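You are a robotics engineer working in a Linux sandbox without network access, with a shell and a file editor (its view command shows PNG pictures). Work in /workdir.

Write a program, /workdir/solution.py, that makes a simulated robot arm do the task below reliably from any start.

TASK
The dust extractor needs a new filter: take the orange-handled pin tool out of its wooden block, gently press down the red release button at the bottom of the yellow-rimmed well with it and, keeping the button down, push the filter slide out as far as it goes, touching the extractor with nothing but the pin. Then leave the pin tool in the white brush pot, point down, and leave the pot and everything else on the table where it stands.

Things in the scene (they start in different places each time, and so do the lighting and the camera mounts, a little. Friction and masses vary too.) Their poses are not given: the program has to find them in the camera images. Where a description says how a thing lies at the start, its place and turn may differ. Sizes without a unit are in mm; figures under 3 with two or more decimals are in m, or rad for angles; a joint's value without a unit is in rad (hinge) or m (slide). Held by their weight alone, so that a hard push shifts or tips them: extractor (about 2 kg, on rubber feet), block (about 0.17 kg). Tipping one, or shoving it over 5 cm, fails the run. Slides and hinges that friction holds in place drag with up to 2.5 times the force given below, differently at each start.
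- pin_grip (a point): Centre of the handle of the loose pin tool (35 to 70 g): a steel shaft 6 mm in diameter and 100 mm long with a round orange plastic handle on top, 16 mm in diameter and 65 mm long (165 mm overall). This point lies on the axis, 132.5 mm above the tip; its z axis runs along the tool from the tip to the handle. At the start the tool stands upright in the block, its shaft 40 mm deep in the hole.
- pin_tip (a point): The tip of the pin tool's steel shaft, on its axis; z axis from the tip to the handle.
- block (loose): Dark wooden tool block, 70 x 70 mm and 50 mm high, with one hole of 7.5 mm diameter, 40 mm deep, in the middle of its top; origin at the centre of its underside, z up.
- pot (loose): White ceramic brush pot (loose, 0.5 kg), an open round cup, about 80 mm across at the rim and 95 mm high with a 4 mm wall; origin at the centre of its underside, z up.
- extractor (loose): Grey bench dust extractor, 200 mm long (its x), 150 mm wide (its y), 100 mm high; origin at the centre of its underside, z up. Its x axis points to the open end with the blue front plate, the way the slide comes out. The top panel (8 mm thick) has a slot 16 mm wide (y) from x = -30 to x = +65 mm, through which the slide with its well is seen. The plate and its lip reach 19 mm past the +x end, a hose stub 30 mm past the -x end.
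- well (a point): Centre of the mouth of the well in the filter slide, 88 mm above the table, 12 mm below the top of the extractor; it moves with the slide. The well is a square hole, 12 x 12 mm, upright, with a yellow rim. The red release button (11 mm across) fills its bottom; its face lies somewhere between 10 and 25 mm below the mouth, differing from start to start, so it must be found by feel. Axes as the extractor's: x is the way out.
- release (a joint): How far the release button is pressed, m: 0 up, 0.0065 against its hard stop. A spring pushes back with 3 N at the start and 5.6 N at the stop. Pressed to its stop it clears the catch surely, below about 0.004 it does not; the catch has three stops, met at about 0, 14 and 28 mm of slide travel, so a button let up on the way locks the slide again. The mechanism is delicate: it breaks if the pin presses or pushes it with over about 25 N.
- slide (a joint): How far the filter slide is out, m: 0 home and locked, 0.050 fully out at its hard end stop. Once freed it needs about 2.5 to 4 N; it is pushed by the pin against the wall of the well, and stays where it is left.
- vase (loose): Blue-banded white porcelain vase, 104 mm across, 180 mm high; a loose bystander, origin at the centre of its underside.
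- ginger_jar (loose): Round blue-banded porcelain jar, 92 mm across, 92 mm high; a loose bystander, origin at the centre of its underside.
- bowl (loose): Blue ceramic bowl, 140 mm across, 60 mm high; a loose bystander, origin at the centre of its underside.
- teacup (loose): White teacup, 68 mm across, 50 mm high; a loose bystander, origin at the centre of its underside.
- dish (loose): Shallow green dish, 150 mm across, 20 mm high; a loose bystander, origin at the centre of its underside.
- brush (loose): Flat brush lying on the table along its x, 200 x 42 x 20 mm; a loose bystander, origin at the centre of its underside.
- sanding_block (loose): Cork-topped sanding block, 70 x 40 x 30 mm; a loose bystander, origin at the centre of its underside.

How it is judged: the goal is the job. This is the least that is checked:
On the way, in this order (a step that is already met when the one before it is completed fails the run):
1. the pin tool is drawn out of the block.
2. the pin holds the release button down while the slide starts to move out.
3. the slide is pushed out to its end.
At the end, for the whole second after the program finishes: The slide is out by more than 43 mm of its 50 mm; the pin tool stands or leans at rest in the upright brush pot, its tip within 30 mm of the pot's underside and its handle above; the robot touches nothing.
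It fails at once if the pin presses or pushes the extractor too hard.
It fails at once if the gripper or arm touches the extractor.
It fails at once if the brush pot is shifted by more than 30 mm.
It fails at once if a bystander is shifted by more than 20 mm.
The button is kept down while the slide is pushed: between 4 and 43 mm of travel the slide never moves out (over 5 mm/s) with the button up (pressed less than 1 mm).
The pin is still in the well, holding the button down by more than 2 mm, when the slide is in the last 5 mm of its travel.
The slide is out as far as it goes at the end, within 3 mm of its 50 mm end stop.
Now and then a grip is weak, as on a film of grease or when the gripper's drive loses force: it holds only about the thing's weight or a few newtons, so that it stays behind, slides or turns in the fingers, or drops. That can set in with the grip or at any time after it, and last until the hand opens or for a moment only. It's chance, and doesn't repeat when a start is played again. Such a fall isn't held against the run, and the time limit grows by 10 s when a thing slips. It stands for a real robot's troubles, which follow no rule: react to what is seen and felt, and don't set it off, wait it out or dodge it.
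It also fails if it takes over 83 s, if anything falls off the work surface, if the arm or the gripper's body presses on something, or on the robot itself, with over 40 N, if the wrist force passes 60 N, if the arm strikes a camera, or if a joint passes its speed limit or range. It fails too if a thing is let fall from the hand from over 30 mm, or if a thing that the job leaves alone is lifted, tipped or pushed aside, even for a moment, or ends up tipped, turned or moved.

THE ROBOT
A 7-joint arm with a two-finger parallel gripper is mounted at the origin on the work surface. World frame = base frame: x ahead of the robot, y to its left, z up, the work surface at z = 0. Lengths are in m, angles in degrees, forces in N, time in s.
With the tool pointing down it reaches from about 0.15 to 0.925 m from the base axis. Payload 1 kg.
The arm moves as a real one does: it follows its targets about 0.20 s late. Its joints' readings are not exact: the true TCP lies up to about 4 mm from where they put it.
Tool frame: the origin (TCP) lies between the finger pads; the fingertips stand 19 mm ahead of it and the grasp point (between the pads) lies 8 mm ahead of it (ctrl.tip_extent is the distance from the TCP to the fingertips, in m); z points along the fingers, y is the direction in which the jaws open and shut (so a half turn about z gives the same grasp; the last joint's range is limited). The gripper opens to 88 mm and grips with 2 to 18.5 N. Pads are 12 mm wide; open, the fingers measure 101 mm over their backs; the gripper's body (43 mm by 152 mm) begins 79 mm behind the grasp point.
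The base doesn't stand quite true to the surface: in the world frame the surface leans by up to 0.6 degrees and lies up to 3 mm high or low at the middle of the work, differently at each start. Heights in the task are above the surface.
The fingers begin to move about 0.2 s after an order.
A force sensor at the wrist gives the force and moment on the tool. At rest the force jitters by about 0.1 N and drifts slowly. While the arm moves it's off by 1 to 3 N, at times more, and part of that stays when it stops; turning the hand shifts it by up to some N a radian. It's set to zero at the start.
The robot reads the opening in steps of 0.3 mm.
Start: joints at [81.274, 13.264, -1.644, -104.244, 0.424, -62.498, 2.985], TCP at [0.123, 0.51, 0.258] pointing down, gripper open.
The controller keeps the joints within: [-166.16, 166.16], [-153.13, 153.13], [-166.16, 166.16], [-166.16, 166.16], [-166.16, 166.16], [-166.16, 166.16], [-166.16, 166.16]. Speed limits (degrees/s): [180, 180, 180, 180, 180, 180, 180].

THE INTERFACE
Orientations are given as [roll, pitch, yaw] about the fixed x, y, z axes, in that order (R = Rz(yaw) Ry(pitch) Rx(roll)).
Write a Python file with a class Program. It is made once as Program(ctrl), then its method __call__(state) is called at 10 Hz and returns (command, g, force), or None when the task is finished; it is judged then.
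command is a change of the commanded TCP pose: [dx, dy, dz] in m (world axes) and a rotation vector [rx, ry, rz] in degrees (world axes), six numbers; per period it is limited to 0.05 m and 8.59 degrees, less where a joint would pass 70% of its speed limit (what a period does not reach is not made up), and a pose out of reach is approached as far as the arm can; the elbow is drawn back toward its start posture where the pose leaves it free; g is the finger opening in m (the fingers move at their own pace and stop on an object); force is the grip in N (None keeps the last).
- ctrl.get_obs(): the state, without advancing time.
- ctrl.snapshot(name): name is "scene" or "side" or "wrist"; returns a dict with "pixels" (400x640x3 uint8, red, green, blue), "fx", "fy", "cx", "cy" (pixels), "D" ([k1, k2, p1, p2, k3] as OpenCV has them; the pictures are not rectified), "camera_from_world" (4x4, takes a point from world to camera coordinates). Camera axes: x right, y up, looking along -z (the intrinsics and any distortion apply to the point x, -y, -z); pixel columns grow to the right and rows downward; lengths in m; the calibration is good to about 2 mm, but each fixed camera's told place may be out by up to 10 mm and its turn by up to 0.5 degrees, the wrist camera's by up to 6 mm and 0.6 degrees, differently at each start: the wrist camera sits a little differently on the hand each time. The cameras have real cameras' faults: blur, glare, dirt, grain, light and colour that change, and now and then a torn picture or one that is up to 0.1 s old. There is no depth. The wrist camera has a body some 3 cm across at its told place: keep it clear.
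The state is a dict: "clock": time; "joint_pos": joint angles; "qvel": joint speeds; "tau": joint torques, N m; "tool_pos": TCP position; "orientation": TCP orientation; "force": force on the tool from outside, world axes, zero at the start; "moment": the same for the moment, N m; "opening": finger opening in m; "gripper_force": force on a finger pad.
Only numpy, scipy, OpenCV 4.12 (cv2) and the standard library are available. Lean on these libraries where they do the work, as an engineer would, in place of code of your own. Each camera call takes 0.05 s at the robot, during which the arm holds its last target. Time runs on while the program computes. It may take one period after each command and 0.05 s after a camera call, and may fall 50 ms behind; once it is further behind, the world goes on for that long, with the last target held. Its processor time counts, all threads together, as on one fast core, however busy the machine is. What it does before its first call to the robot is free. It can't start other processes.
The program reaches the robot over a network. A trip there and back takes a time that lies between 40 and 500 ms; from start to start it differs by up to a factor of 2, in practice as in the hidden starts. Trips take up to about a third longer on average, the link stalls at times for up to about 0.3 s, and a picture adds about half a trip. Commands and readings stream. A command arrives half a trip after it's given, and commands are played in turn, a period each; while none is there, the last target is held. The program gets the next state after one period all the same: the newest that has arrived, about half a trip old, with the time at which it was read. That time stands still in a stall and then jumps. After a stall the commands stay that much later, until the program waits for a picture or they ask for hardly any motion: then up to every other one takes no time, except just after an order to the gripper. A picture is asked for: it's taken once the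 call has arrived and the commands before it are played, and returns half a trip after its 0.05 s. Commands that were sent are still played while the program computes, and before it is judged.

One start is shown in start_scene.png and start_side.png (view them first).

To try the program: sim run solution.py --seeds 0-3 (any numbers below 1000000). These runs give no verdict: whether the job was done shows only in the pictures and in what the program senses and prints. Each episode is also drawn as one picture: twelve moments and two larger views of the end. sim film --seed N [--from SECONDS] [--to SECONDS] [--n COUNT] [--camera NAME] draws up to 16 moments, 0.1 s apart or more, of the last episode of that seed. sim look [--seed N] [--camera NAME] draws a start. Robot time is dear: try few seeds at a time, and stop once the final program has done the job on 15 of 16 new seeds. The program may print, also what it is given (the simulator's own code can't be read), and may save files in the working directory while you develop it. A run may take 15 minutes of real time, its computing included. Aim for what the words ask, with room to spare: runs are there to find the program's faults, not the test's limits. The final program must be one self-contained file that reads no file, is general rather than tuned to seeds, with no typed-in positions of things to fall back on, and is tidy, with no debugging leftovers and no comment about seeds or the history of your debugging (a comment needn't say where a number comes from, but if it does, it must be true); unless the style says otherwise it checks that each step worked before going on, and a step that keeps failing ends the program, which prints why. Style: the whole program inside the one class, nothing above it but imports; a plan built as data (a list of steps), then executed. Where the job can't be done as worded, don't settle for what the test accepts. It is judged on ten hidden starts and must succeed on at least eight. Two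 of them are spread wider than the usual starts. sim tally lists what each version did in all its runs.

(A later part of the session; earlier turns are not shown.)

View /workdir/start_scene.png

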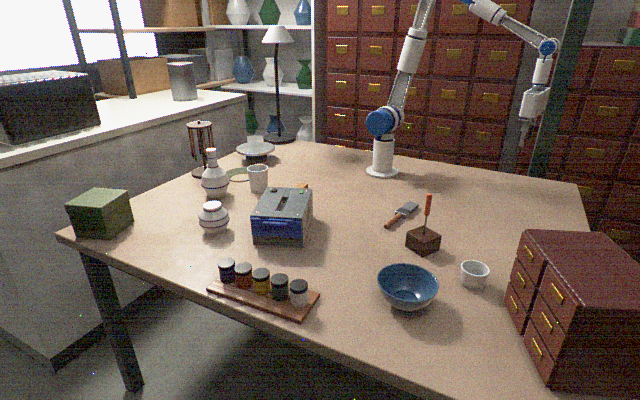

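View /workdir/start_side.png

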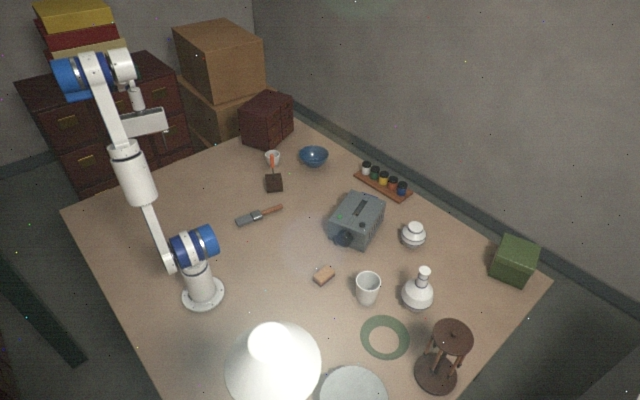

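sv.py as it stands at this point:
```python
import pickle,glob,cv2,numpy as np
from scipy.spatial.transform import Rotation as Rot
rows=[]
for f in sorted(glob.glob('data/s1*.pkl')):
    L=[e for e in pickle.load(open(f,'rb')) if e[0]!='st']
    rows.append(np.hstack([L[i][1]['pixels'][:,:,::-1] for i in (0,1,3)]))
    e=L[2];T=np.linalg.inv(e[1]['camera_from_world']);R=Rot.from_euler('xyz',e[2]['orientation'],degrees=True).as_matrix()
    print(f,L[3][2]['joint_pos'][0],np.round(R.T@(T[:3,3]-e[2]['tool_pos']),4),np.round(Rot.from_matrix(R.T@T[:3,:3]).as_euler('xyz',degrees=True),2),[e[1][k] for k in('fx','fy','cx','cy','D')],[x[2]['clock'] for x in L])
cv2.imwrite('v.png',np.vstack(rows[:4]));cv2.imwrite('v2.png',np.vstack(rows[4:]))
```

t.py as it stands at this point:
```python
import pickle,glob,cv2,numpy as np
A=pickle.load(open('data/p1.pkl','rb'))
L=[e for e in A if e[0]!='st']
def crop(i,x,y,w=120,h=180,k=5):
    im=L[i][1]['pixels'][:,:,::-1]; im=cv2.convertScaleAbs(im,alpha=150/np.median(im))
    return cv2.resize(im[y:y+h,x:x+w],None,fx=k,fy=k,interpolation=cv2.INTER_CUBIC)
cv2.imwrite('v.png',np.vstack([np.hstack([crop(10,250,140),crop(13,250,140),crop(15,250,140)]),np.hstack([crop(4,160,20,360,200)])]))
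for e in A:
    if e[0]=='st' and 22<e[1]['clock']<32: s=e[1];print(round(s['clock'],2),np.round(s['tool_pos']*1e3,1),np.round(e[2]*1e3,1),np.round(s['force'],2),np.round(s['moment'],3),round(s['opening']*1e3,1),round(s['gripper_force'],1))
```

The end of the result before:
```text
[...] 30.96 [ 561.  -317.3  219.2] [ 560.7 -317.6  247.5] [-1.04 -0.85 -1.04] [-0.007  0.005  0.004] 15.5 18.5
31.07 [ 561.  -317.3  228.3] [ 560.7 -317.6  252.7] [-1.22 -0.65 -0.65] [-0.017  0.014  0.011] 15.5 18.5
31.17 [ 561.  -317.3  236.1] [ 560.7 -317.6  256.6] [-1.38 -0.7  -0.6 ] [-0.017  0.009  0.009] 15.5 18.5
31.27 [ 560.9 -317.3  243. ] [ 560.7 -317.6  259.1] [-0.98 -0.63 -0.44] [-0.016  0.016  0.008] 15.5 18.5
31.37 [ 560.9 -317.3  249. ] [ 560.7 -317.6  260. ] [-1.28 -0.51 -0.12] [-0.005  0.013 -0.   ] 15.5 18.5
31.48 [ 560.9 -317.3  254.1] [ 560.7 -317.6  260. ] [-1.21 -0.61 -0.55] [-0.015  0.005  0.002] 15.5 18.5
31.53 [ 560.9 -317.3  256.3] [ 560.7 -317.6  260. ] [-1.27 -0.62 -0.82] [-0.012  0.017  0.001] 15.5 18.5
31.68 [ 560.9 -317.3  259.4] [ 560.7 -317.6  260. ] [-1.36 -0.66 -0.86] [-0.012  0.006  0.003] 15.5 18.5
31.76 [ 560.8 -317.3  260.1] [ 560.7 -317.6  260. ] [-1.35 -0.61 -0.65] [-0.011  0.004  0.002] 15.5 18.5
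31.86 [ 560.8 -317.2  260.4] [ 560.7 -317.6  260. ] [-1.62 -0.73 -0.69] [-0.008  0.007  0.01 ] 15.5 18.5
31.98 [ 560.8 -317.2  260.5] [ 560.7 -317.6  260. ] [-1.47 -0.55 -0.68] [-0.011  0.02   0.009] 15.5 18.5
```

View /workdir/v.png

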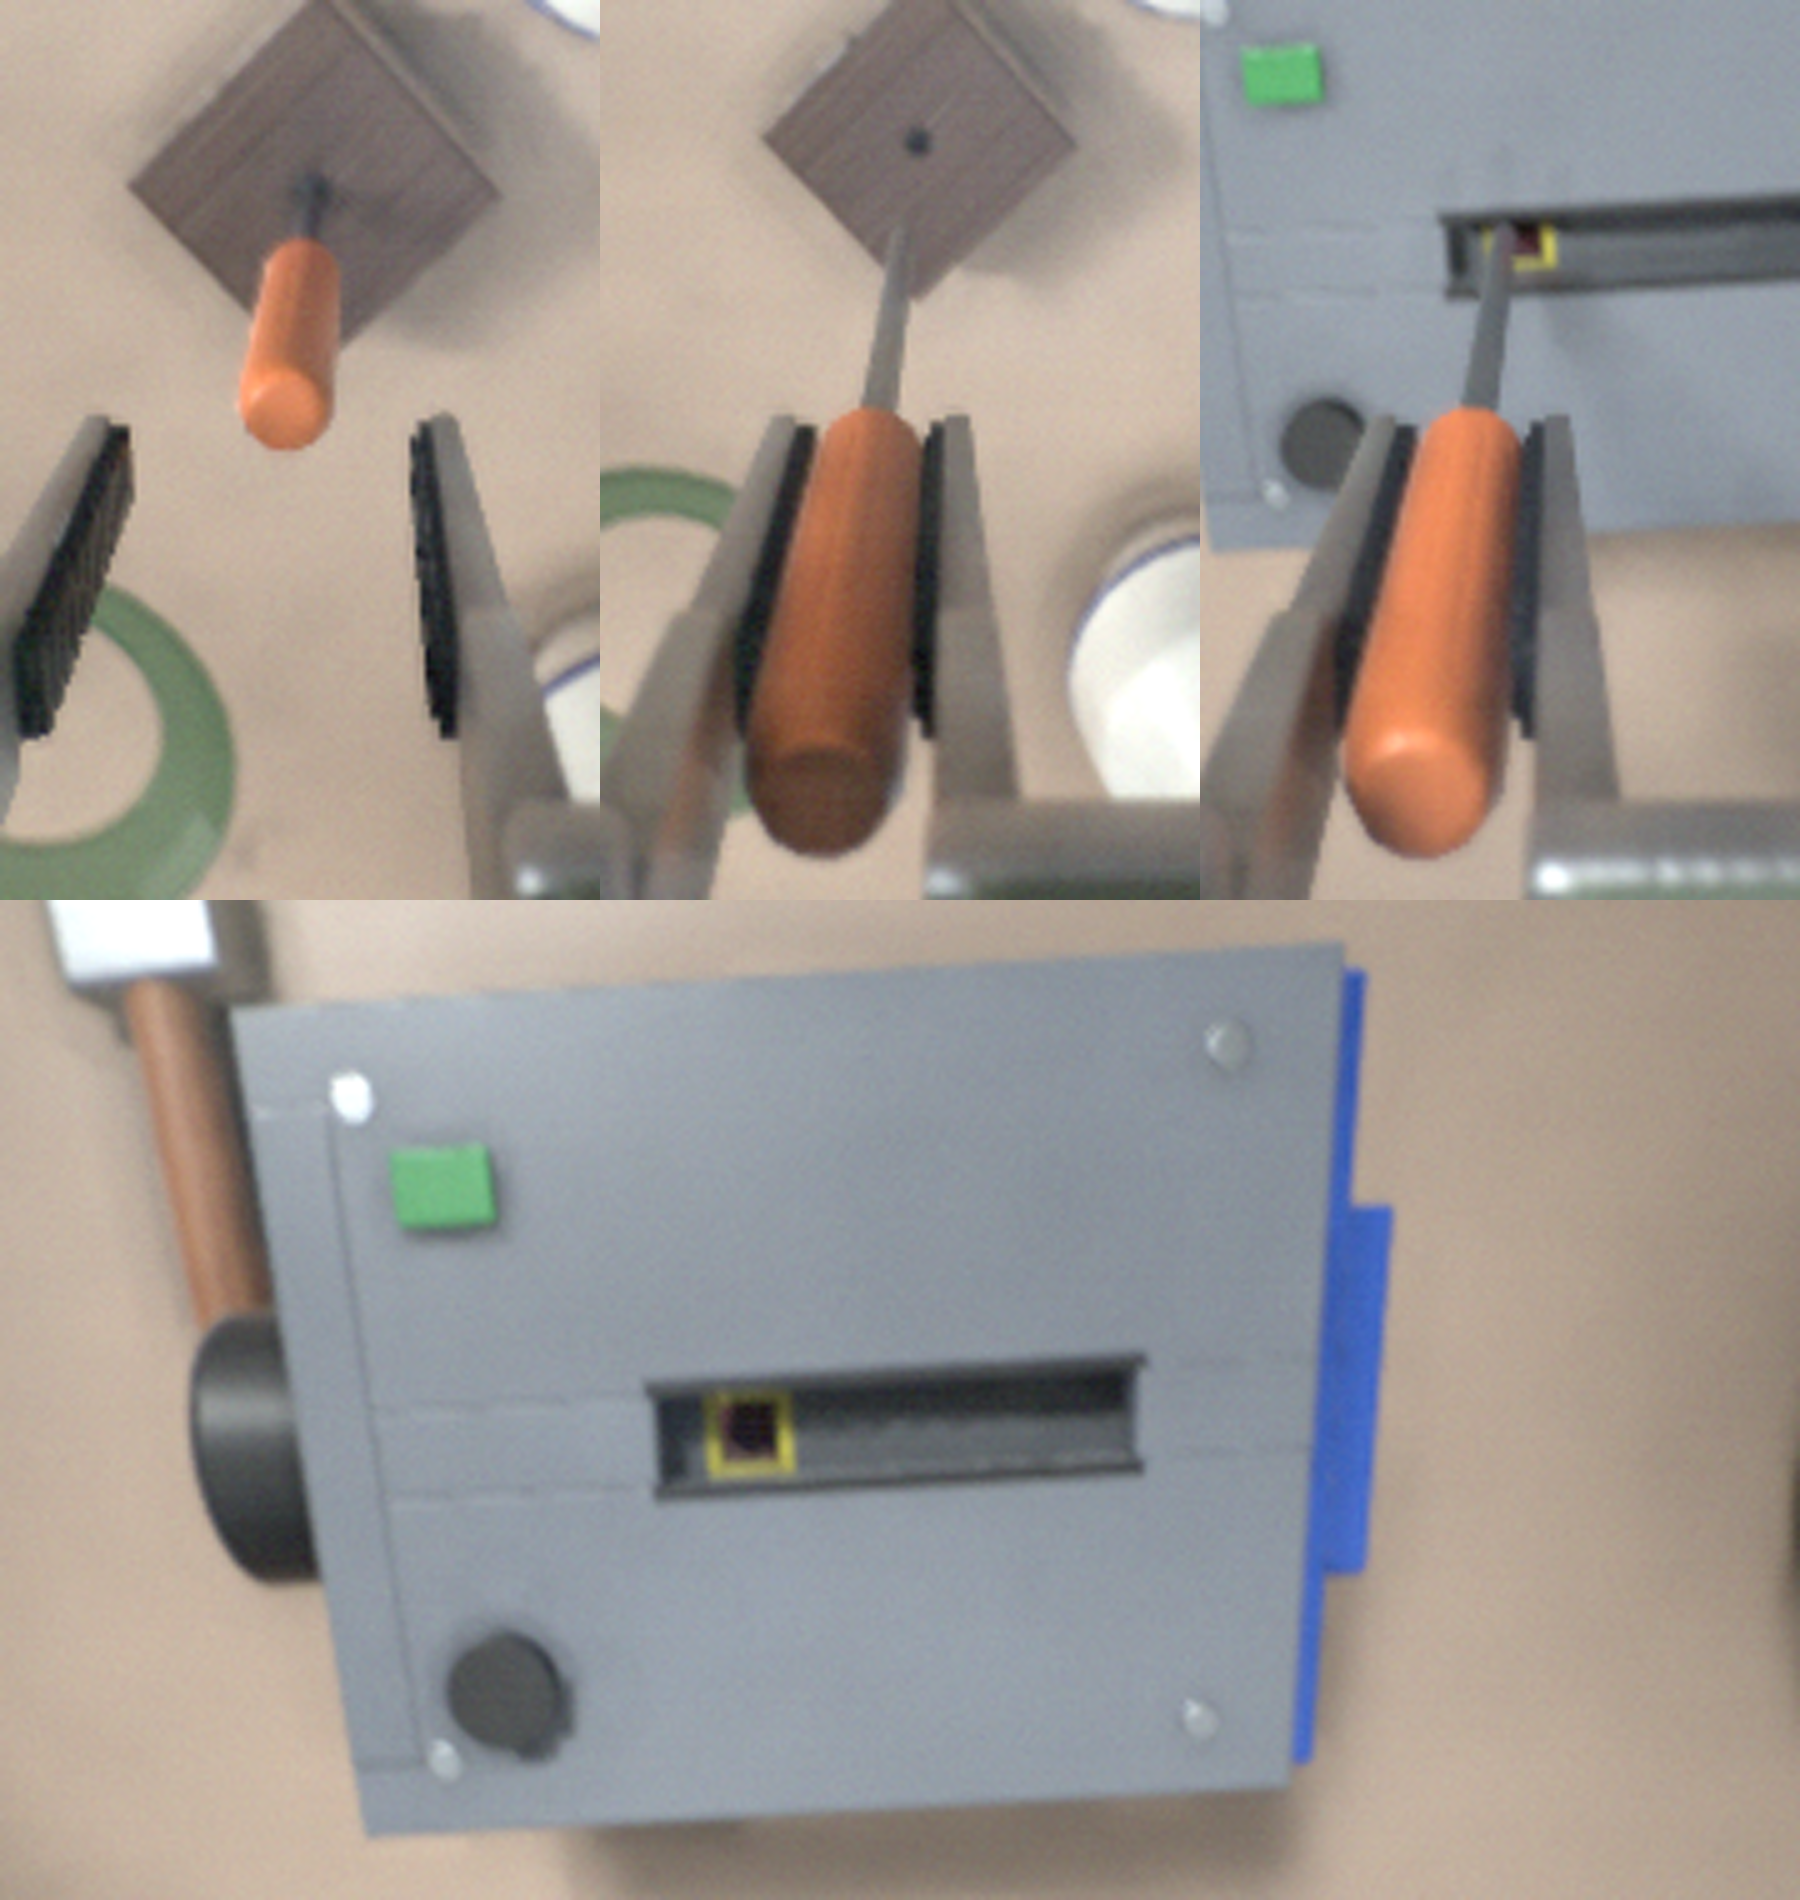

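```bash
cd /workdir; mkdir -p src; cat > src/vision.py <<'E'
    # ------------------------------------------------------------------ geometry

    @staticmethod
    def frame(position=(0, 0, 0), rotvec=(0, 0, 0)):
        """4x4 pose from a position and a rotation vector (rad)."""
        pose = np.eye(4)
        pose[:3, :3] = cv2.Rodrigues(np.array(rotvec, float))[0]
        pose[:3, 3] = position
        return pose

    @staticmethod
    def apply(pose, points):
        return np.asarray(points, float) @ pose[:3, :3].T + pose[:3, 3]

    @staticmethod
    def ring(radius, z, count):
        angle = np.linspace(0, 2 * np.pi, count, endpoint=False)
        return np.column_stack([radius * np.cos(angle), radius * np.sin(angle), np.full(count, z)])

    @staticmethod
    def heading(vector):
        return np.arctan2(vector[1], vector[0])

    @staticmethod
    def wrap(angle):
        return (angle + np.pi) % (2 * np.pi) - np.pi

    # ------------------------------------------------------------------ cameras

    def look(self, name="wrist"):
        """Take a picture. The view holds the undistorted image and the told camera pose (OpenCV axes)."""
        shot = self.ctrl.snapshot(name)
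        self.state = self.ctrl.get_obs()
        K = np.array([[shot["fx"], 0, shot["cx"]], [0, shot["fy"], shot["cy"]], [0, 0, 1]])
        pixels = shot["pixels"]
        if np.any(shot["D"]):
            pixels = cv2.undistort(pixels, K, np.asarray(shot["D"], float))
        told = np.linalg.inv(shot["camera_from_world"]) @ np.diag([1.0, -1, -1, 1])
        view = SimpleNamespace(image=cv2.GaussianBlur(pixels.astype(np.float32), (0, 0), 0.7), K=K,
                               told=told, hand=None, clear=np.ones(pixels.shape[:2], np.float32))
        if name == "wrist":
            if self.mount is None:
                self.mount = np.linalg.inv(self.measured_hand()) @ told
            view.hand = told @ np.linalg.inv(self.mount)
            self.mask_hand(view)
        return view

    def camera(self, view, mount_error=None):
        """Camera pose in the world, with the wrist camera's mounting error taken out."""
        if view.hand is None:
            return view.told
        error = self.mount_error if mount_error is None else mount_error
        return view.told @ self.frame(error[:3], error[3:])

    def project(self, view, points, mount_error=None):
        camera = self.camera(view, mount_error)
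        pixels = (np.asarray(points) - camera[:3, 3]) @ camera[:3, :3] @ view.K.T
        return pixels[..., :2] / np.maximum(pixels[..., 2:], 1e-3)

    def mask_hand(self, view):
        """Mark the pixels hidden by the fingers, the gripper's body and a held pin."""
        half = self.state["opening"] / 2
        solids = [[(x, side * (half + y), z) for x in (-0.012, 0.012)
                   for y, z in ((-0.005, 0.023), (0.012, 0.023), (-0.005, -0.06), (0.022, -0.06))]
                  for side in (-1, 1)]
        solids.append([(x, y, z) for x in (-0.02, 0.026) for y in (-0.085, 0.085) for z in (-0.052, -0.09)])
        if self.held is not None:
            solids.append(self.apply(self.held, np.vstack([self.ring(0.006, 0, 8), self.ring(0.012, 0.165, 8)])))
        for solid in solids:
            corners = self.project(view, self.apply(view.hand, solid)).astype(np.int32)
            cv2.fillConvexPoly(view.clear, cv2.convexHull(corners), 0)

    @staticmethod
    def sample(image, pixels):
        """Bilinear samples of an image at a 2D array of pixel positions."""
        return cv2.remap(image, pixels.astype(np.float32), None, cv2.INTER_LINEAR)

    def plan_view(self, view, image, z, cell):
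        """Warp an image onto the level plane at height z: rows run along world y, columns along x."""
        (x0, x1), (y0, y1) = self.REACH
        grid = np.array([[cell, 0, x0], [0, cell, y0], [0, 0, z], [0, 0, 1]])
        homography = view.K @ np.linalg.inv(self.camera(view))[:3] @ grid
        return cv2.warpPerspective(image, homography, (round((x1 - x0) / cell), round((y1 - y0) / cell)),
                                   flags=cv2.INTER_LINEAR | cv2.WARP_INVERSE_MAP)

    def peaks(self, score, cell, count):
        """The best places of a plan-view score, at least 5 cm apart, as (score, xy, (row, column))."""
        score, found = score.astype(np.float32), []
        for _ in range(count):
            _, value, _, (column, row) = cv2.minMaxLoc(score)
            found.append((value, np.array(self.REACH)[:, 0] + cell * np.array([column, row]), (row, column)))
            cv2.circle(score, (column, row), round(0.05 / cell), -1e3, -1)
        return found

    def table_colour(self, view):
        """Median colour of the work surface, the reference that takes out the colour of the light."""
        seen = self.plan_view(view, view.clear, 0, 0.02) > 0.99
        return np.median(self.plan_view(view, view.image, 0, 0.02)[seen], axis=0) + 1

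    # ------------------------------------------------------------------ finding things roughly

    def orangeness(self, view):
        """How much more orange each pixel is than its surroundings."""
        red, green, blue = cv2.split(view.image + 0.1 * float(self.table_colour(view).mean()))
        hue = np.log(red) - 0.7 * np.log(green) - 0.3 * np.log(blue)
        return cv2.morphologyEx(hue, cv2.MORPH_TOPHAT, np.ones((15, 15), np.uint8))

    def spot_pin(self, views):
        """Places where all views show something orange at the height of the standing pin's handle."""
        cell, votes, weights = 0.004, 0, 0
        for view in views:
            orange = cv2.dilate(self.orangeness(view), np.ones((3, 3), np.uint8))
            heights = self.TIP_IN_BLOCK + np.linspace(0.11, 0.155, 4)
            along = np.min([self.plan_view(view, orange, z, cell) for z in heights], axis=0)
            slack = 5 if view.hand is not None else 9
            seen = self.plan_view(view, view.clear, heights.mean(), cell) * (1 if view.hand is None else 2)
            along = cv2.GaussianBlur(cv2.dilate(along, np.ones((slack, slack), np.uint8)), (0, 0), 1.5)
            votes, weights = votes + seen * np.log(along + 0.03), weights + seen
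        return self.peaks(np.exp((votes + np.log(0.03)) / (weights + 1)), cell, 3)

    def spot_extractor(self, views):
        """Match the grey top with its dark slot and blue plate, at every turn, in the wrist views."""
        cell, total, weights = 0.005, 0, 1e-3
        for view in views:
            colour = self.table_colour(view)
            logs = np.log(view.image / colour + 0.1).astype(np.float32)
            seen = self.plan_view(view, view.clear, self.TOP, cell)
            total = total + self.plan_view(view, logs, self.TOP, cell) * seen[..., None]
            weights = weights + seen[..., None]
        logs = total / weights
        bluish = np.clip(logs[..., 2] - logs[..., 0], -0.1, 0.9)
        grey = np.minimum(bluish, 0.2) / 0.2
        dark = np.clip(cv2.morphologyEx(logs.mean(axis=2), cv2.MORPH_BLACKHAT, np.ones((7, 7), np.uint8)), 0, 0.5)
        u, v = np.meshgrid(*[np.arange(-28, 29) * cell] * 2)
        turns, scores = np.radians(np.arange(0, 360, 6)), []
        for turn in turns:
            x, y = u * np.cos(turn) + v * np.sin(turn), v * np.cos(turn) - u * np.sin(turn)
            top = (abs(x) < 0.1) & (abs(y) < 0.075)
            around = (abs(x) < 0.12) & (abs(y) < 0.095) & ~top
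            slot = (abs(x - 0.0175) < 0.0475) & (abs(y) < 0.008)
            plate = (abs(x - 0.106) < 0.008) & (abs(y) < 0.04)
            terms = ((grey, top / top.sum() - 0.7 * around / around.sum()),
                     (dark, 2 * (slot / slot.sum() - top / top.sum())),
                     (bluish, plate / plate.sum() - top / top.sum()))
            scores.append(sum(cv2.filter2D(layer, -1, kernel.astype(np.float32)) for layer, kernel in terms))
        best = np.argmax(scores, axis=0)
        return [(value, self.frame((*xy, 0), (0, 0, turns[best[index]])))
                for value, xy, index in self.peaks(np.max(scores, axis=0), cell, 2)]

    def spot_pot(self, views):
        """Places where the wrist views agree on a pale ring of the rim's size at the rim's height."""
        cell, votes, weights = 0.003, 0, 0
        spokes = self.ring(1, 0, 16)[:, :2]
        for view in views:
            logs = np.log(view.image / self.table_colour(view) + 0.1).astype(np.float32)
            logs = self.plan_view(view, logs, self.POT_HEIGHT, cell)
            pale = logs[..., 2] + 0.5 * (logs[..., 2] - logs[..., 0])
            blue = cv2.dilate(np.clip(logs[..., 2] - logs[..., 0] - 0.45, 0, 0.3), np.ones((3, 3), np.uint8))
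            rim = cv2.dilate(logs.min(axis=2) * 0.5 + pale * 0.5, np.ones((3, 3), np.uint8))
            level = logs.min(axis=2) * 0.5 + pale * 0.5

            def at(layer, radius, spoke):
                return np.roll(layer, tuple(-np.round(spoke[::-1] * radius / cell).astype(int)), axis=(0, 1))

            score = 0
            for spoke in spokes:
                crest = at(rim, 0.038, spoke)
                outer = np.clip(crest - at(level, 0.048, spoke), 0, 0.2)
                inner = np.clip(crest - at(level, 0.028, spoke), 0, 0.2)
                score = score + (outer + inner + 2 * np.minimum(outer, inner) - 2 * at(blue, 0.038, spoke)) / 0.8
            seen = cv2.erode(self.plan_view(view, view.clear, self.POT_HEIGHT, cell), np.ones((25, 25), np.uint8))
            votes, weights = votes + seen * score / len(spokes), weights + seen
        return self.peaks(votes / (weights + 0.5), cell, 3)

    # ------------------------------------------------------------------ fitting outlines

    def find_edges(self, view, pixels, normals, colours, reach):
        """Search along each normal for the best edge; returns its offset (pixels) and strength.

        A row of `colours` is the mix of red, green and blue that must fall outwards; zeros take any edge."""
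        steps = np.arange(-reach - 1, reach + 1.01, 0.5)
        line = pixels[:, None] + normals[:, None] * steps[:, None]
        tangents = (normals[:, ::-1] * [1, -1])[:, None]
        profile = sum(self.sample(view.image, line + side * tangents) for side in (-1, 0, 1)) / 3
        fall = profile[:, :-2] - profile[:, 2:]
        strength = np.where(colours.any(axis=1)[:, None], np.einsum("nsc,nc->ns", fall, colours),
                            np.linalg.norm(fall, axis=2))
        steps, rows = steps[1:-1], np.arange(len(pixels))
        best = 1 + np.argmax((strength * np.exp(-0.5 * (steps / reach) ** 2))[:, 1:-1], axis=1)
        before, peak, after = (strength[rows, best + k] for k in (-1, 0, 1))
        shift = np.clip(0.5 * (after - before) / np.maximum(2 * peak - before - after, 1e-3), -1, 1)
        return steps[best] + 0.5 * shift, peak / view.image[::8, ::8].mean()

    def fit(self, views, outline, pose, spread, reaches, calibrate=False, in_hand=False):
        """Fit a thing's pose so that its outline lies on the edges in the views.

        `spread` is the prior's width (x, y, z, and turns about them). With `calibrate` the wrist camera's
        mounting error is fitted too; with `in_hand` the pose is in the tool frame.
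        Returns the pose, the share of the outline that found an edge, and the mounting error."""
        spread = np.concatenate([spread, self.MOUNT_SPREAD]) if calibrate else np.array(spread)

        def unpack(x):
            return pose @ self.frame(x[:3], x[3:6]), x[6:] if calibrate else self.mount_error

        def misfit(x, matches):
            placed, error = unpack(x * spread)
            return np.concatenate([
                ((self.project(view, self.apply(view.hand @ placed if in_hand else placed, points), error)
                  - edges) * normals).sum(axis=1) for view, points, normals, edges in matches])

        x = np.zeros(len(spread))
        if calibrate:
            x[6:] = self.mount_error / self.MOUNT_SPREAD
        for reach in reaches:
            placed, error = unpack(x * spread)
            matches, sought = [], 0
            for view in views:
                world = view.hand @ placed if in_hand else placed

                def to_image(points):
                    return self.project(view, self.apply(world, points), error)

                points, normals, colours = outline(view, to_image)
                pixels = to_image(points)
                usable = np.all((pixels > 4) & (pixels < np.array(view.clear.shape[::-1]) - 5), axis=1)
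                if not in_hand:
                    usable &= self.sample(view.clear, pixels[None])[0] > 0.99
                if usable.any():
                    points, normals, colours, pixels = (a[usable] for a in (points, normals, colours, pixels))
                    offset, strength = self.find_edges(view, pixels, normals, colours, reach)
                    edges, good = pixels + normals * offset[:, None], strength > self.EDGE
                    matches.append((view, points[good], normals[good], edges[good]))
                    sought += usable.sum()
            if sum(len(match[1]) for match in matches) < 12:
                return pose, 0.0, self.mount_error
            soft = max(0.4, reach / 6)
            x = least_squares(lambda x: np.concatenate([np.arcsinh(misfit(x, matches) / soft), x]),
                              x, method="lm", xtol=1e-3, ftol=1e-3, diff_step=None).x
        placed, error = unpack(x * spread)
        return placed, np.sum(abs(misfit(x, matches)) < 1.0) / sought, error

    @staticmethod
    def outward(to_image, points, along, out):
        """Unit image normals of edges that run along `along`, on the side of `out`."""
        pixels = to_image(points)
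        normals = (to_image(points + 1e-3 * along) - pixels)[:, ::-1] * [1, -1]
        normals *= np.sign(((to_image(points + 1e-3 * out) - pixels) * normals).sum(axis=1))[:, None]
        return normals / np.maximum(np.linalg.norm(normals, axis=1), 1e-9)[:, None]

    def handle_outline(self, view, to_image):
        """Silhouette of the pin's handle, a cylinder with rounded ends; origin at the handle's centre."""
        surface = np.vstack([self.ring(radius, side * z, 32) for side in (-1, 1)
                             for radius, z in self.HANDLE_PROFILE])
        corners = surface[cv2.convexHull(to_image(surface).astype(np.float32), returnPoints=False)[:, 0]]
        corners = np.vstack([corners, corners[:1]])
        pixels = to_image(corners)
        length = np.concatenate([[0], np.cumsum(np.linalg.norm(np.diff(pixels, axis=0), axis=1))])
        stations = np.linspace(0, length[-1], 56, endpoint=False)
        points = np.column_stack([np.interp(stations, length, column) for column in corners.T])
        pixels = to_image(points)
        normals = (np.roll(pixels, -1, axis=0) - np.roll(pixels, 1, axis=0))[:, ::-1] * [1, -1]
        normals *= np.sign(((pixels - pixels.mean(axis=0)) * normals).sum(axis=1))[:, None]
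        normals /= np.maximum(np.linalg.norm(normals, axis=1), 1e-9)[:, None]
        return points, normals, np.tile(self.orange_mix(view), (len(points), 1))

    def orange_mix(self, view):
        """The mix of red, green and blue that is zero for the table and high for the handle."""
        red, green, blue = self.table_colour(view)
        return np.array([1, -0.7 * red / green, -0.3 * red / blue])

    def extractor_outline(self, view, to_image):
        """Edges of the extractor's top panel and the long edges of its slot."""
        any_edge, to_blue, to_dark = (0, 0, 0), (1, 0, -1), (0.6, 0.6, 0.6)
        edges = [((-0.095, y), (0.095, y), (0, y), any_edge, 24) for y in (-0.075, 0.075)]
        edges += [((-0.025, y), (0.06, y), (0, -y), to_dark, 14) for y in (-0.008, 0.008)]
        edges += [((-0.1, -0.07), (-0.1, 0.07), (-1, 0), any_edge, 24),
                  ((0.1, -0.065), (0.1, 0.065), (1, 0), to_blue if self.slide < 0.005 else any_edge, 20)]
        rows = []
        for start, end, out, colour, count in edges:
            points = np.linspace((*start, self.TOP), (*end, self.TOP), count)
            normals = self.outward(to_image, points, points[-1] - points[0], np.append(out, 0))
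            rows.append((points, normals, np.tile(colour, (count, 1))))
        return [np.vstack(part) for part in zip(*rows)]

    def rim_outline(self, view, to_image):
        """Outer edge of the pot's rim."""
        points = self.ring(self.POT_RADIUS, self.POT_HEIGHT, 48)
        out = points * [1, 1, 0]
        normals = self.outward(to_image, points, np.cross([0, 0, 1], out), out)
        return points, normals, np.tile([-0.3, 0.3, 1.0], (len(points), 1))
E
cat > src/head.py <<'E'
from types import SimpleNamespace

import cv2
import numpy as np
from scipy.optimize import least_squares
from scipy.spatial.transform import Rotation


class Program:
    REACH = ((0.10, 0.85), (-0.60, 0.60))
    TIP_IN_BLOCK = 0.010
    TOP = 0.100
    POT_HEIGHT, POT_RADIUS = 0.095, 0.040
    HANDLE_PROFILE = ((0.008, 0.0305), (0.0074, 0.0319), (0.006, 0.0325))
    MOUNT_SPREAD = np.array([0.004, 0.004, 0.004, 0.006, 0.006, 0.006])
    EDGE = 0.02
    def __init__(s,ctrl):
        s.ctrl=ctrl; s.mount=None; s.mount_error=np.zeros(6); s.held=None; s.slide=0
    def measured_hand(self):
        hand = self.frame(self.state["tool_pos"])
        hand[:3, :3] = Rotation.from_euler("xyz", self.state["orientation"], degrees=True).as_matrix()
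        return hand

E
cat > off.py <<'E'
import pickle,glob,time,cv2,numpy as np
np.set_printoptions(precision=4,suppress=True,linewidth=170)
ns={}; exec(open('src/head.py').read()+open('src/vision.py').read(),ns); Program=ns['Program']
class C:
    def snapshot(s,n): return s.e[1]
    def get_obs(s): return s.e[2]
def load(f):
    c=C(); P=Program(c); V=[]
    for e in pickle.load(open(f,'rb')):
        if e[0] in('wrist','scene','side'): c.e=e; V.append(P.look(e[0]))
    return P,V
def draw(P,v,outline,pose,k=3,box=None):
    f=lambda p:P.project(v,P.apply(pose,p))
    px=f(outline(v,f)[0]); im=cv2.convertScaleAbs(v.image[:,:,::-1]*(0.6+0.4*v.clear[...,None]),alpha=140/np.median(v.image))
    im=cv2.resize(im,None,fx=k,fy=k,interpolation=cv2.INTER_CUBIC)
    for p in px: cv2.circle(im,tuple(np.round((p+.5)*k-.5).astype(int)),1,(0,255,0),-1)
    if box: x,y,w,h=box; im=im[y*k:(y+h)*k,x*k:(x+w)*k]
    return im
E
cat > t.py <<'E'
from off import *
for f in sorted(glob.glob('data/s1*.pkl')):
    P,V=load(f); t=time.time()
    print(f)
    print(' pin',[(round(a,2),b) for a,b,c in P.spot_pin(V)],round(time.time()-t,2)); t=time.time()
    print(' ext',[(round(a,2),b[:2,3],round(np.degrees(P.heading(b[:,0])))) for a,b in P.spot_extractor(V[3:])],round(time.time()-t,2)); t=time.time()
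    print(' pot',[(round(a,2),b) for a,b,c in P.spot_pot(V[3:])],round(time.time()-t,2))
P,V=load('data/p1.pkl')
for idx in ([7,9],[7,8,9],[7,9,10],[8,9]):
    t=time.time()
    pose,q,err=P.fit([V[i] for i in idx],P.handle_outline,P.frame((0.56,-0.313,0.1425)),[.02,.02,.003,.02,.02,.001],(12,6,3,2),calibrate=True)
    print(idx,pose[:3,3],pose[:3,2],q,err,time.time()-t)
    if idx==[7,9,10]: E=err; pp=pose
P.mount_error=E
ims=[draw(P,V[i],P.handle_outline,pp,5,(260,150,90,170)) for i in (7,9,10,11)]
for i in (4,5,6,14,15):
    t=time.time()
    pose,q,err=P.fit([V[i]],P.extractor_outline,P.frame((0.44,0.165,0),(0,0,np.radians(30))),[.02,.02,.005,.008,.008,.1],(12,6,3,2))
    print(i,pose[:3,3],pose[:3,2],np.degrees(P.heading(pose[:,0])),q,time.time()-t)
    if i==4:
        im2=draw(P,V[i],P.extractor_outline,pose,5,(160,20,360,200))
        g=np.stack(np.meshgrid(np.arange(-.03,0,.001),np.arange(-.008,.0081,.001),[.088]),-1)[:,:,0]
        s=P.sample(V[i].image,P.project(V[i],P.apply(pose,g))); print(np.round((s[...,0]+s[...,1])/2-s[...,2]).astype(int))
pose,q,err=P.fit([V[4],V[5],V[6]],P.extractor_outline,pose,[.02,.02,.005,.008,.008,.1],(6,3,2),calibrate=True)
print(pose[:3,3],q,err)
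cv2.imwrite('v.png',np.vstack([np.hstack(ims),im2]))
E
OMP_NUM_THREADS=1 python3 t.py
```

View /workdir/v.png

```text
data/s1799215742670.pkl
 pin [(0.31, array([ 0.56 , -0.312])), (0.16, array([0.764, 0.576])), (0.14, array([0.728, 0.516]))] 0.07
 ext [(1.95, array([0.44, 0.16]), 30), (1.26, array([0.485, 0.185]), -150)] 2.25
 pot [(0.67, array([0.382, 0.393])), (0.35, array([0.727, 0.564])), (0.33, array([0.553, 0.384]))] 0.04
data/s1799215745760.pkl
 pin [(0.32, array([ 0.476, -0.356])), (0.19, array([0.828, 0.556])), (0.16, array([0.748, 0.572]))] 0.04
 ext [(2.13, array([ 0.445, -0.03 ]), 6), (1.36, array([ 0.495, -0.025]), 180)] 2.36
 pot [(0.59, array([0.484, 0.27 ])), (0.33, array([0.751, 0.537])), (0.31, array([0.586, 0.441]))] 0.05
data/s1799215746960.pkl
 pin [(0.28, array([ 0.36, -0.42])), (0.15, array([0.792, 0.564])), (0.13, array([0.84, 0.56]))] 0.07
 ext [(1.7, array([0.485, 0.075]), -30), (1.18, array([0.53, 0.05]), 150)] 2.21
 pot [(0.64, array([0.478, 0.429])), (0.33, array([0.547, 0.315])), (0.31, array([0.58 , 0.366]))] 0.03
data/s1799215749397.pkl
 pin [(0.28, array([ 0.572, -0.4  ])), (0.14, array([0.792, 0.572])), (0.13, array([0.744, 0.58 ]))] 0.04
 ext [(1.85, array([ 0.465, -0.055]), -30), (1.14, array([ 0.51, -0.08]), 150)] 2.3
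 pot [(0.36, array([0.439, 0.246])), (0.29, array([0.64 , 0.432])), (0.28, array([0.781, 0.564]))] 0.04
data/s1799215761940.pkl
 pin [(0.32, array([ 0.628, -0.232])), (0.15, array([0.756, 0.588])), (0.15, array([0.736, 0.52 ]))] 0.04
 ext [(2.1, array([0.595, 0.075]), -30), (1.34, array([0.64, 0.05]), 150)] 2.22
 pot [(0.55, array([0.46 , 0.276])), (0.31, array([0.787, 0.564])), (0.29, array([0.718, 0.549]))] 0.03
data/s1799215765037.pkl
 pin [(0.22, array([0.516, 0.22 ])), (0.17, array([0.756, 0.54 ])), (0.17, array([0.72 , 0.508]))] 0.06
 ext [(1.72, array([0.485, 0.05 ]), -6), (1.1, array([0.535, 0.045]), 168)] 3.11
 pot [(0.55, array([ 0.568, -0.246])), (0.44, array([0.757, 0.552])), (0.41, array([0.706, 0.492]))] 0.06
data/s1799215766049.pkl
 pin [(0.32, array([0.524, 0.28 ])), (0.18, array([0.752, 0.564])), (0.16, array([0.796, 0.544]))] 0.08
 ext [(2.21, array([0.515, 0.1  ]), -18), (1.4, array([0.565, 0.09 ]), 168)] 2.27
 pot [(0.4, array([0.724, 0.573])), (0.39, array([0.775, 0.576])), (0.38, array([0.685, 0.54 ]))] 0.03
data/s1799215770310.pkl
 pin [(0.28, array([ 0.512, -0.244])), (0.13, array([ 0.516, -0.196])), (0.12, array([ 0.472, -0.216]))] 0.04
 ext [(2.04, array([ 0.51 , -0.025]), -18), (1.34, array([ 0.56, -0.04]), 162)] 2.08
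 pot [(0.65, array([0.484, 0.243])), (0.34, array([0.781, 0.054])), (0.33, array([0.721, 0.525]))] 0.04
[7, 9] [ 0.5613 -0.3179  0.1378] [0.0037 0.0092 1.    ] 0.9821428571428571 [ 0.0047 -0.0047 -0.0101  0.0039  0.0007 -0.0004] 0.08397841453552246
[7, 8, 9] [ 0.5613 -0.3179  0.1375] [0.0045 0.0063 1.    ] 0.9702380952380952 [ 0.0045 -0.0049 -0.0106  0.0039  0.0016  0.    ] 0.10609078407287598
[7, 9, 10] [ 0.5611 -0.318   0.1383] [0.0038 0.0069 1.    ] 0.9940476190476191 [ 0.0057 -0.0058 -0.0099 -0.0005 -0.0028  0.0015] 0.12551450729370117
[8, 9] [ 0.5613 -0.3178  0.1374] [0.0021 0.0043 1.    ] 0.9642857142857143 [ 0.0047 -0.0043 -0.0107  0.0063  0.0006 -0.0003] 0.09269475936889648
4 [0.4402 0.158  0.0104] [0.0072 0.008  0.9999] 30.856918878128543 0.7863247863247863 0.06725096702575684
[[-6 -5 -6 -6 -5 -5 -5 -4  1 10 20 23 23 22 23 22 23 23 23 22 22 23 22 22 24 26 22 12  2 -3]
 [-5 -5 -5 -5 -5 -5 -5 -3  4 19 32 36 34 32 31 31 30 30 30 30 30 31 31 33 37 39 35 20  4 -3]
 [-5 -4 -5 -5 -4 -5 -6 -2  8 26 40 43 37 31 28 27 27 26 26 26 27 27 29 34 42 47 41 23  6 -3]
 [-6 -5 -5 -4 -4 -5 -5 -2  9 28 43 44 34 23 17 16 16 15 15 15 15 16 18 28 41 49 43 25  6 -4]
 [-6 -6 -6 -6 -5 -5 -5 -2  9 28 42 42 30 16  9  7  6  6  6  6  6  7 11 23 40 50 44 25  6 -3]
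 [-7 -6 -5 -6 -6 -5 -5 -2  9 27 40 40 27 12  5  3  0 -1 -1  0  1  2  6 19 39 50 44 24  6 -2]
 [-6 -5 -4 -5 -6 -6 -5 -2  8 24 36 35 23 11  3  0 -3 -4 -3 -1 -1 -2  3 18 37 47 42 24  6 -2]
 [-6 -5 -4 -5 -5 -6 -6 -3  6 21 30 29 19  9  3 -2 -4 -4 -3 -2 -1 -1  4 16 33 43 39 23  6 -2]
 [-7 -6 -6 -6 -6 -6 -4 -2  5 17 25 24 16  7  2 -1 -3 -3 -3 -3  0  3  4 12 27 38 34 20  5 -2]
 [-6 -7 -7 -7 -7 -7 -5 -3  3 14 22 21 14  6  1 -1 -3 -4 -3 -3 -1  2  4 11 24 33 29 16  3 -3]
 [-6 -7 -7 -7 -8 -7 -6 -4  1 11 18 18 12  6  2  0 -1 -2 -1 -2 -1  1  5 11 22 28 23 12  2 -3]
 [-7 -8 -8 -7 -7 -7 -6 -4  1 10 17 16 11  7  4  1  0  1  2  1  0  2  4 10 20 25 21 11  2 -2]
 [-7 -7 -7 -6 -6 -7 -6 -4  2 11 18 18 14  9  5  3  2  3  3  2  2  4  4 10 19 23 19 11  3 -1]
 [-7 -6 -6 -6 -6 -6 -6 -4  2 11 18 19 17 14 12  8  7  7  7  6  7  8  8 12 18 21 18 10  2 -2]
 [-7 -7 -7 -6 -6 -5 -5 -4  1 10 16 19 20 20 17 15 13 13 13 13 12 14 14 15 18 19 16  8  0 -3]
 [-5 -5 -5 -4 -5 -5 -5 -5 -1  5 11 14 17 18 17 14 13 13 13 13 12 13 13 13 13 12  9  5  0 -2]
 [-4 -3 -3 -3 -4 -5 -5 -3 -2  1  4  6  9  9  9  8  6  7  7  7  6  6  7  7  5  4  2  0 -1 -2]]
5 [0.446  0.1562 0.0102] [0.0098 0.0048 0.9999] 30.918846766337985 0.6989247311827957 0.08820557594299316
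6 [0.4457 0.1507 0.0106] [-0.0115 -0.0008  0.9999] 30.7792374379094 0.7363636363636363 0.09455180168151855
14 [0.4407 0.1575 0.0102] [0.0045 0.0071 1.    ] 30.866094251384887 0.75 0.07387757301330566
15 [0.4406 0.158  0.0111] [0.0133 0.0033 0.9999] 30.97629570907765 0.7156862745098039 0.09292912483215332
[0.443  0.1538 0.0058] 0.7383177570093458 [ 0.0028 -0.0023 -0.0041  0.0015  0.0082  0.0025]
```

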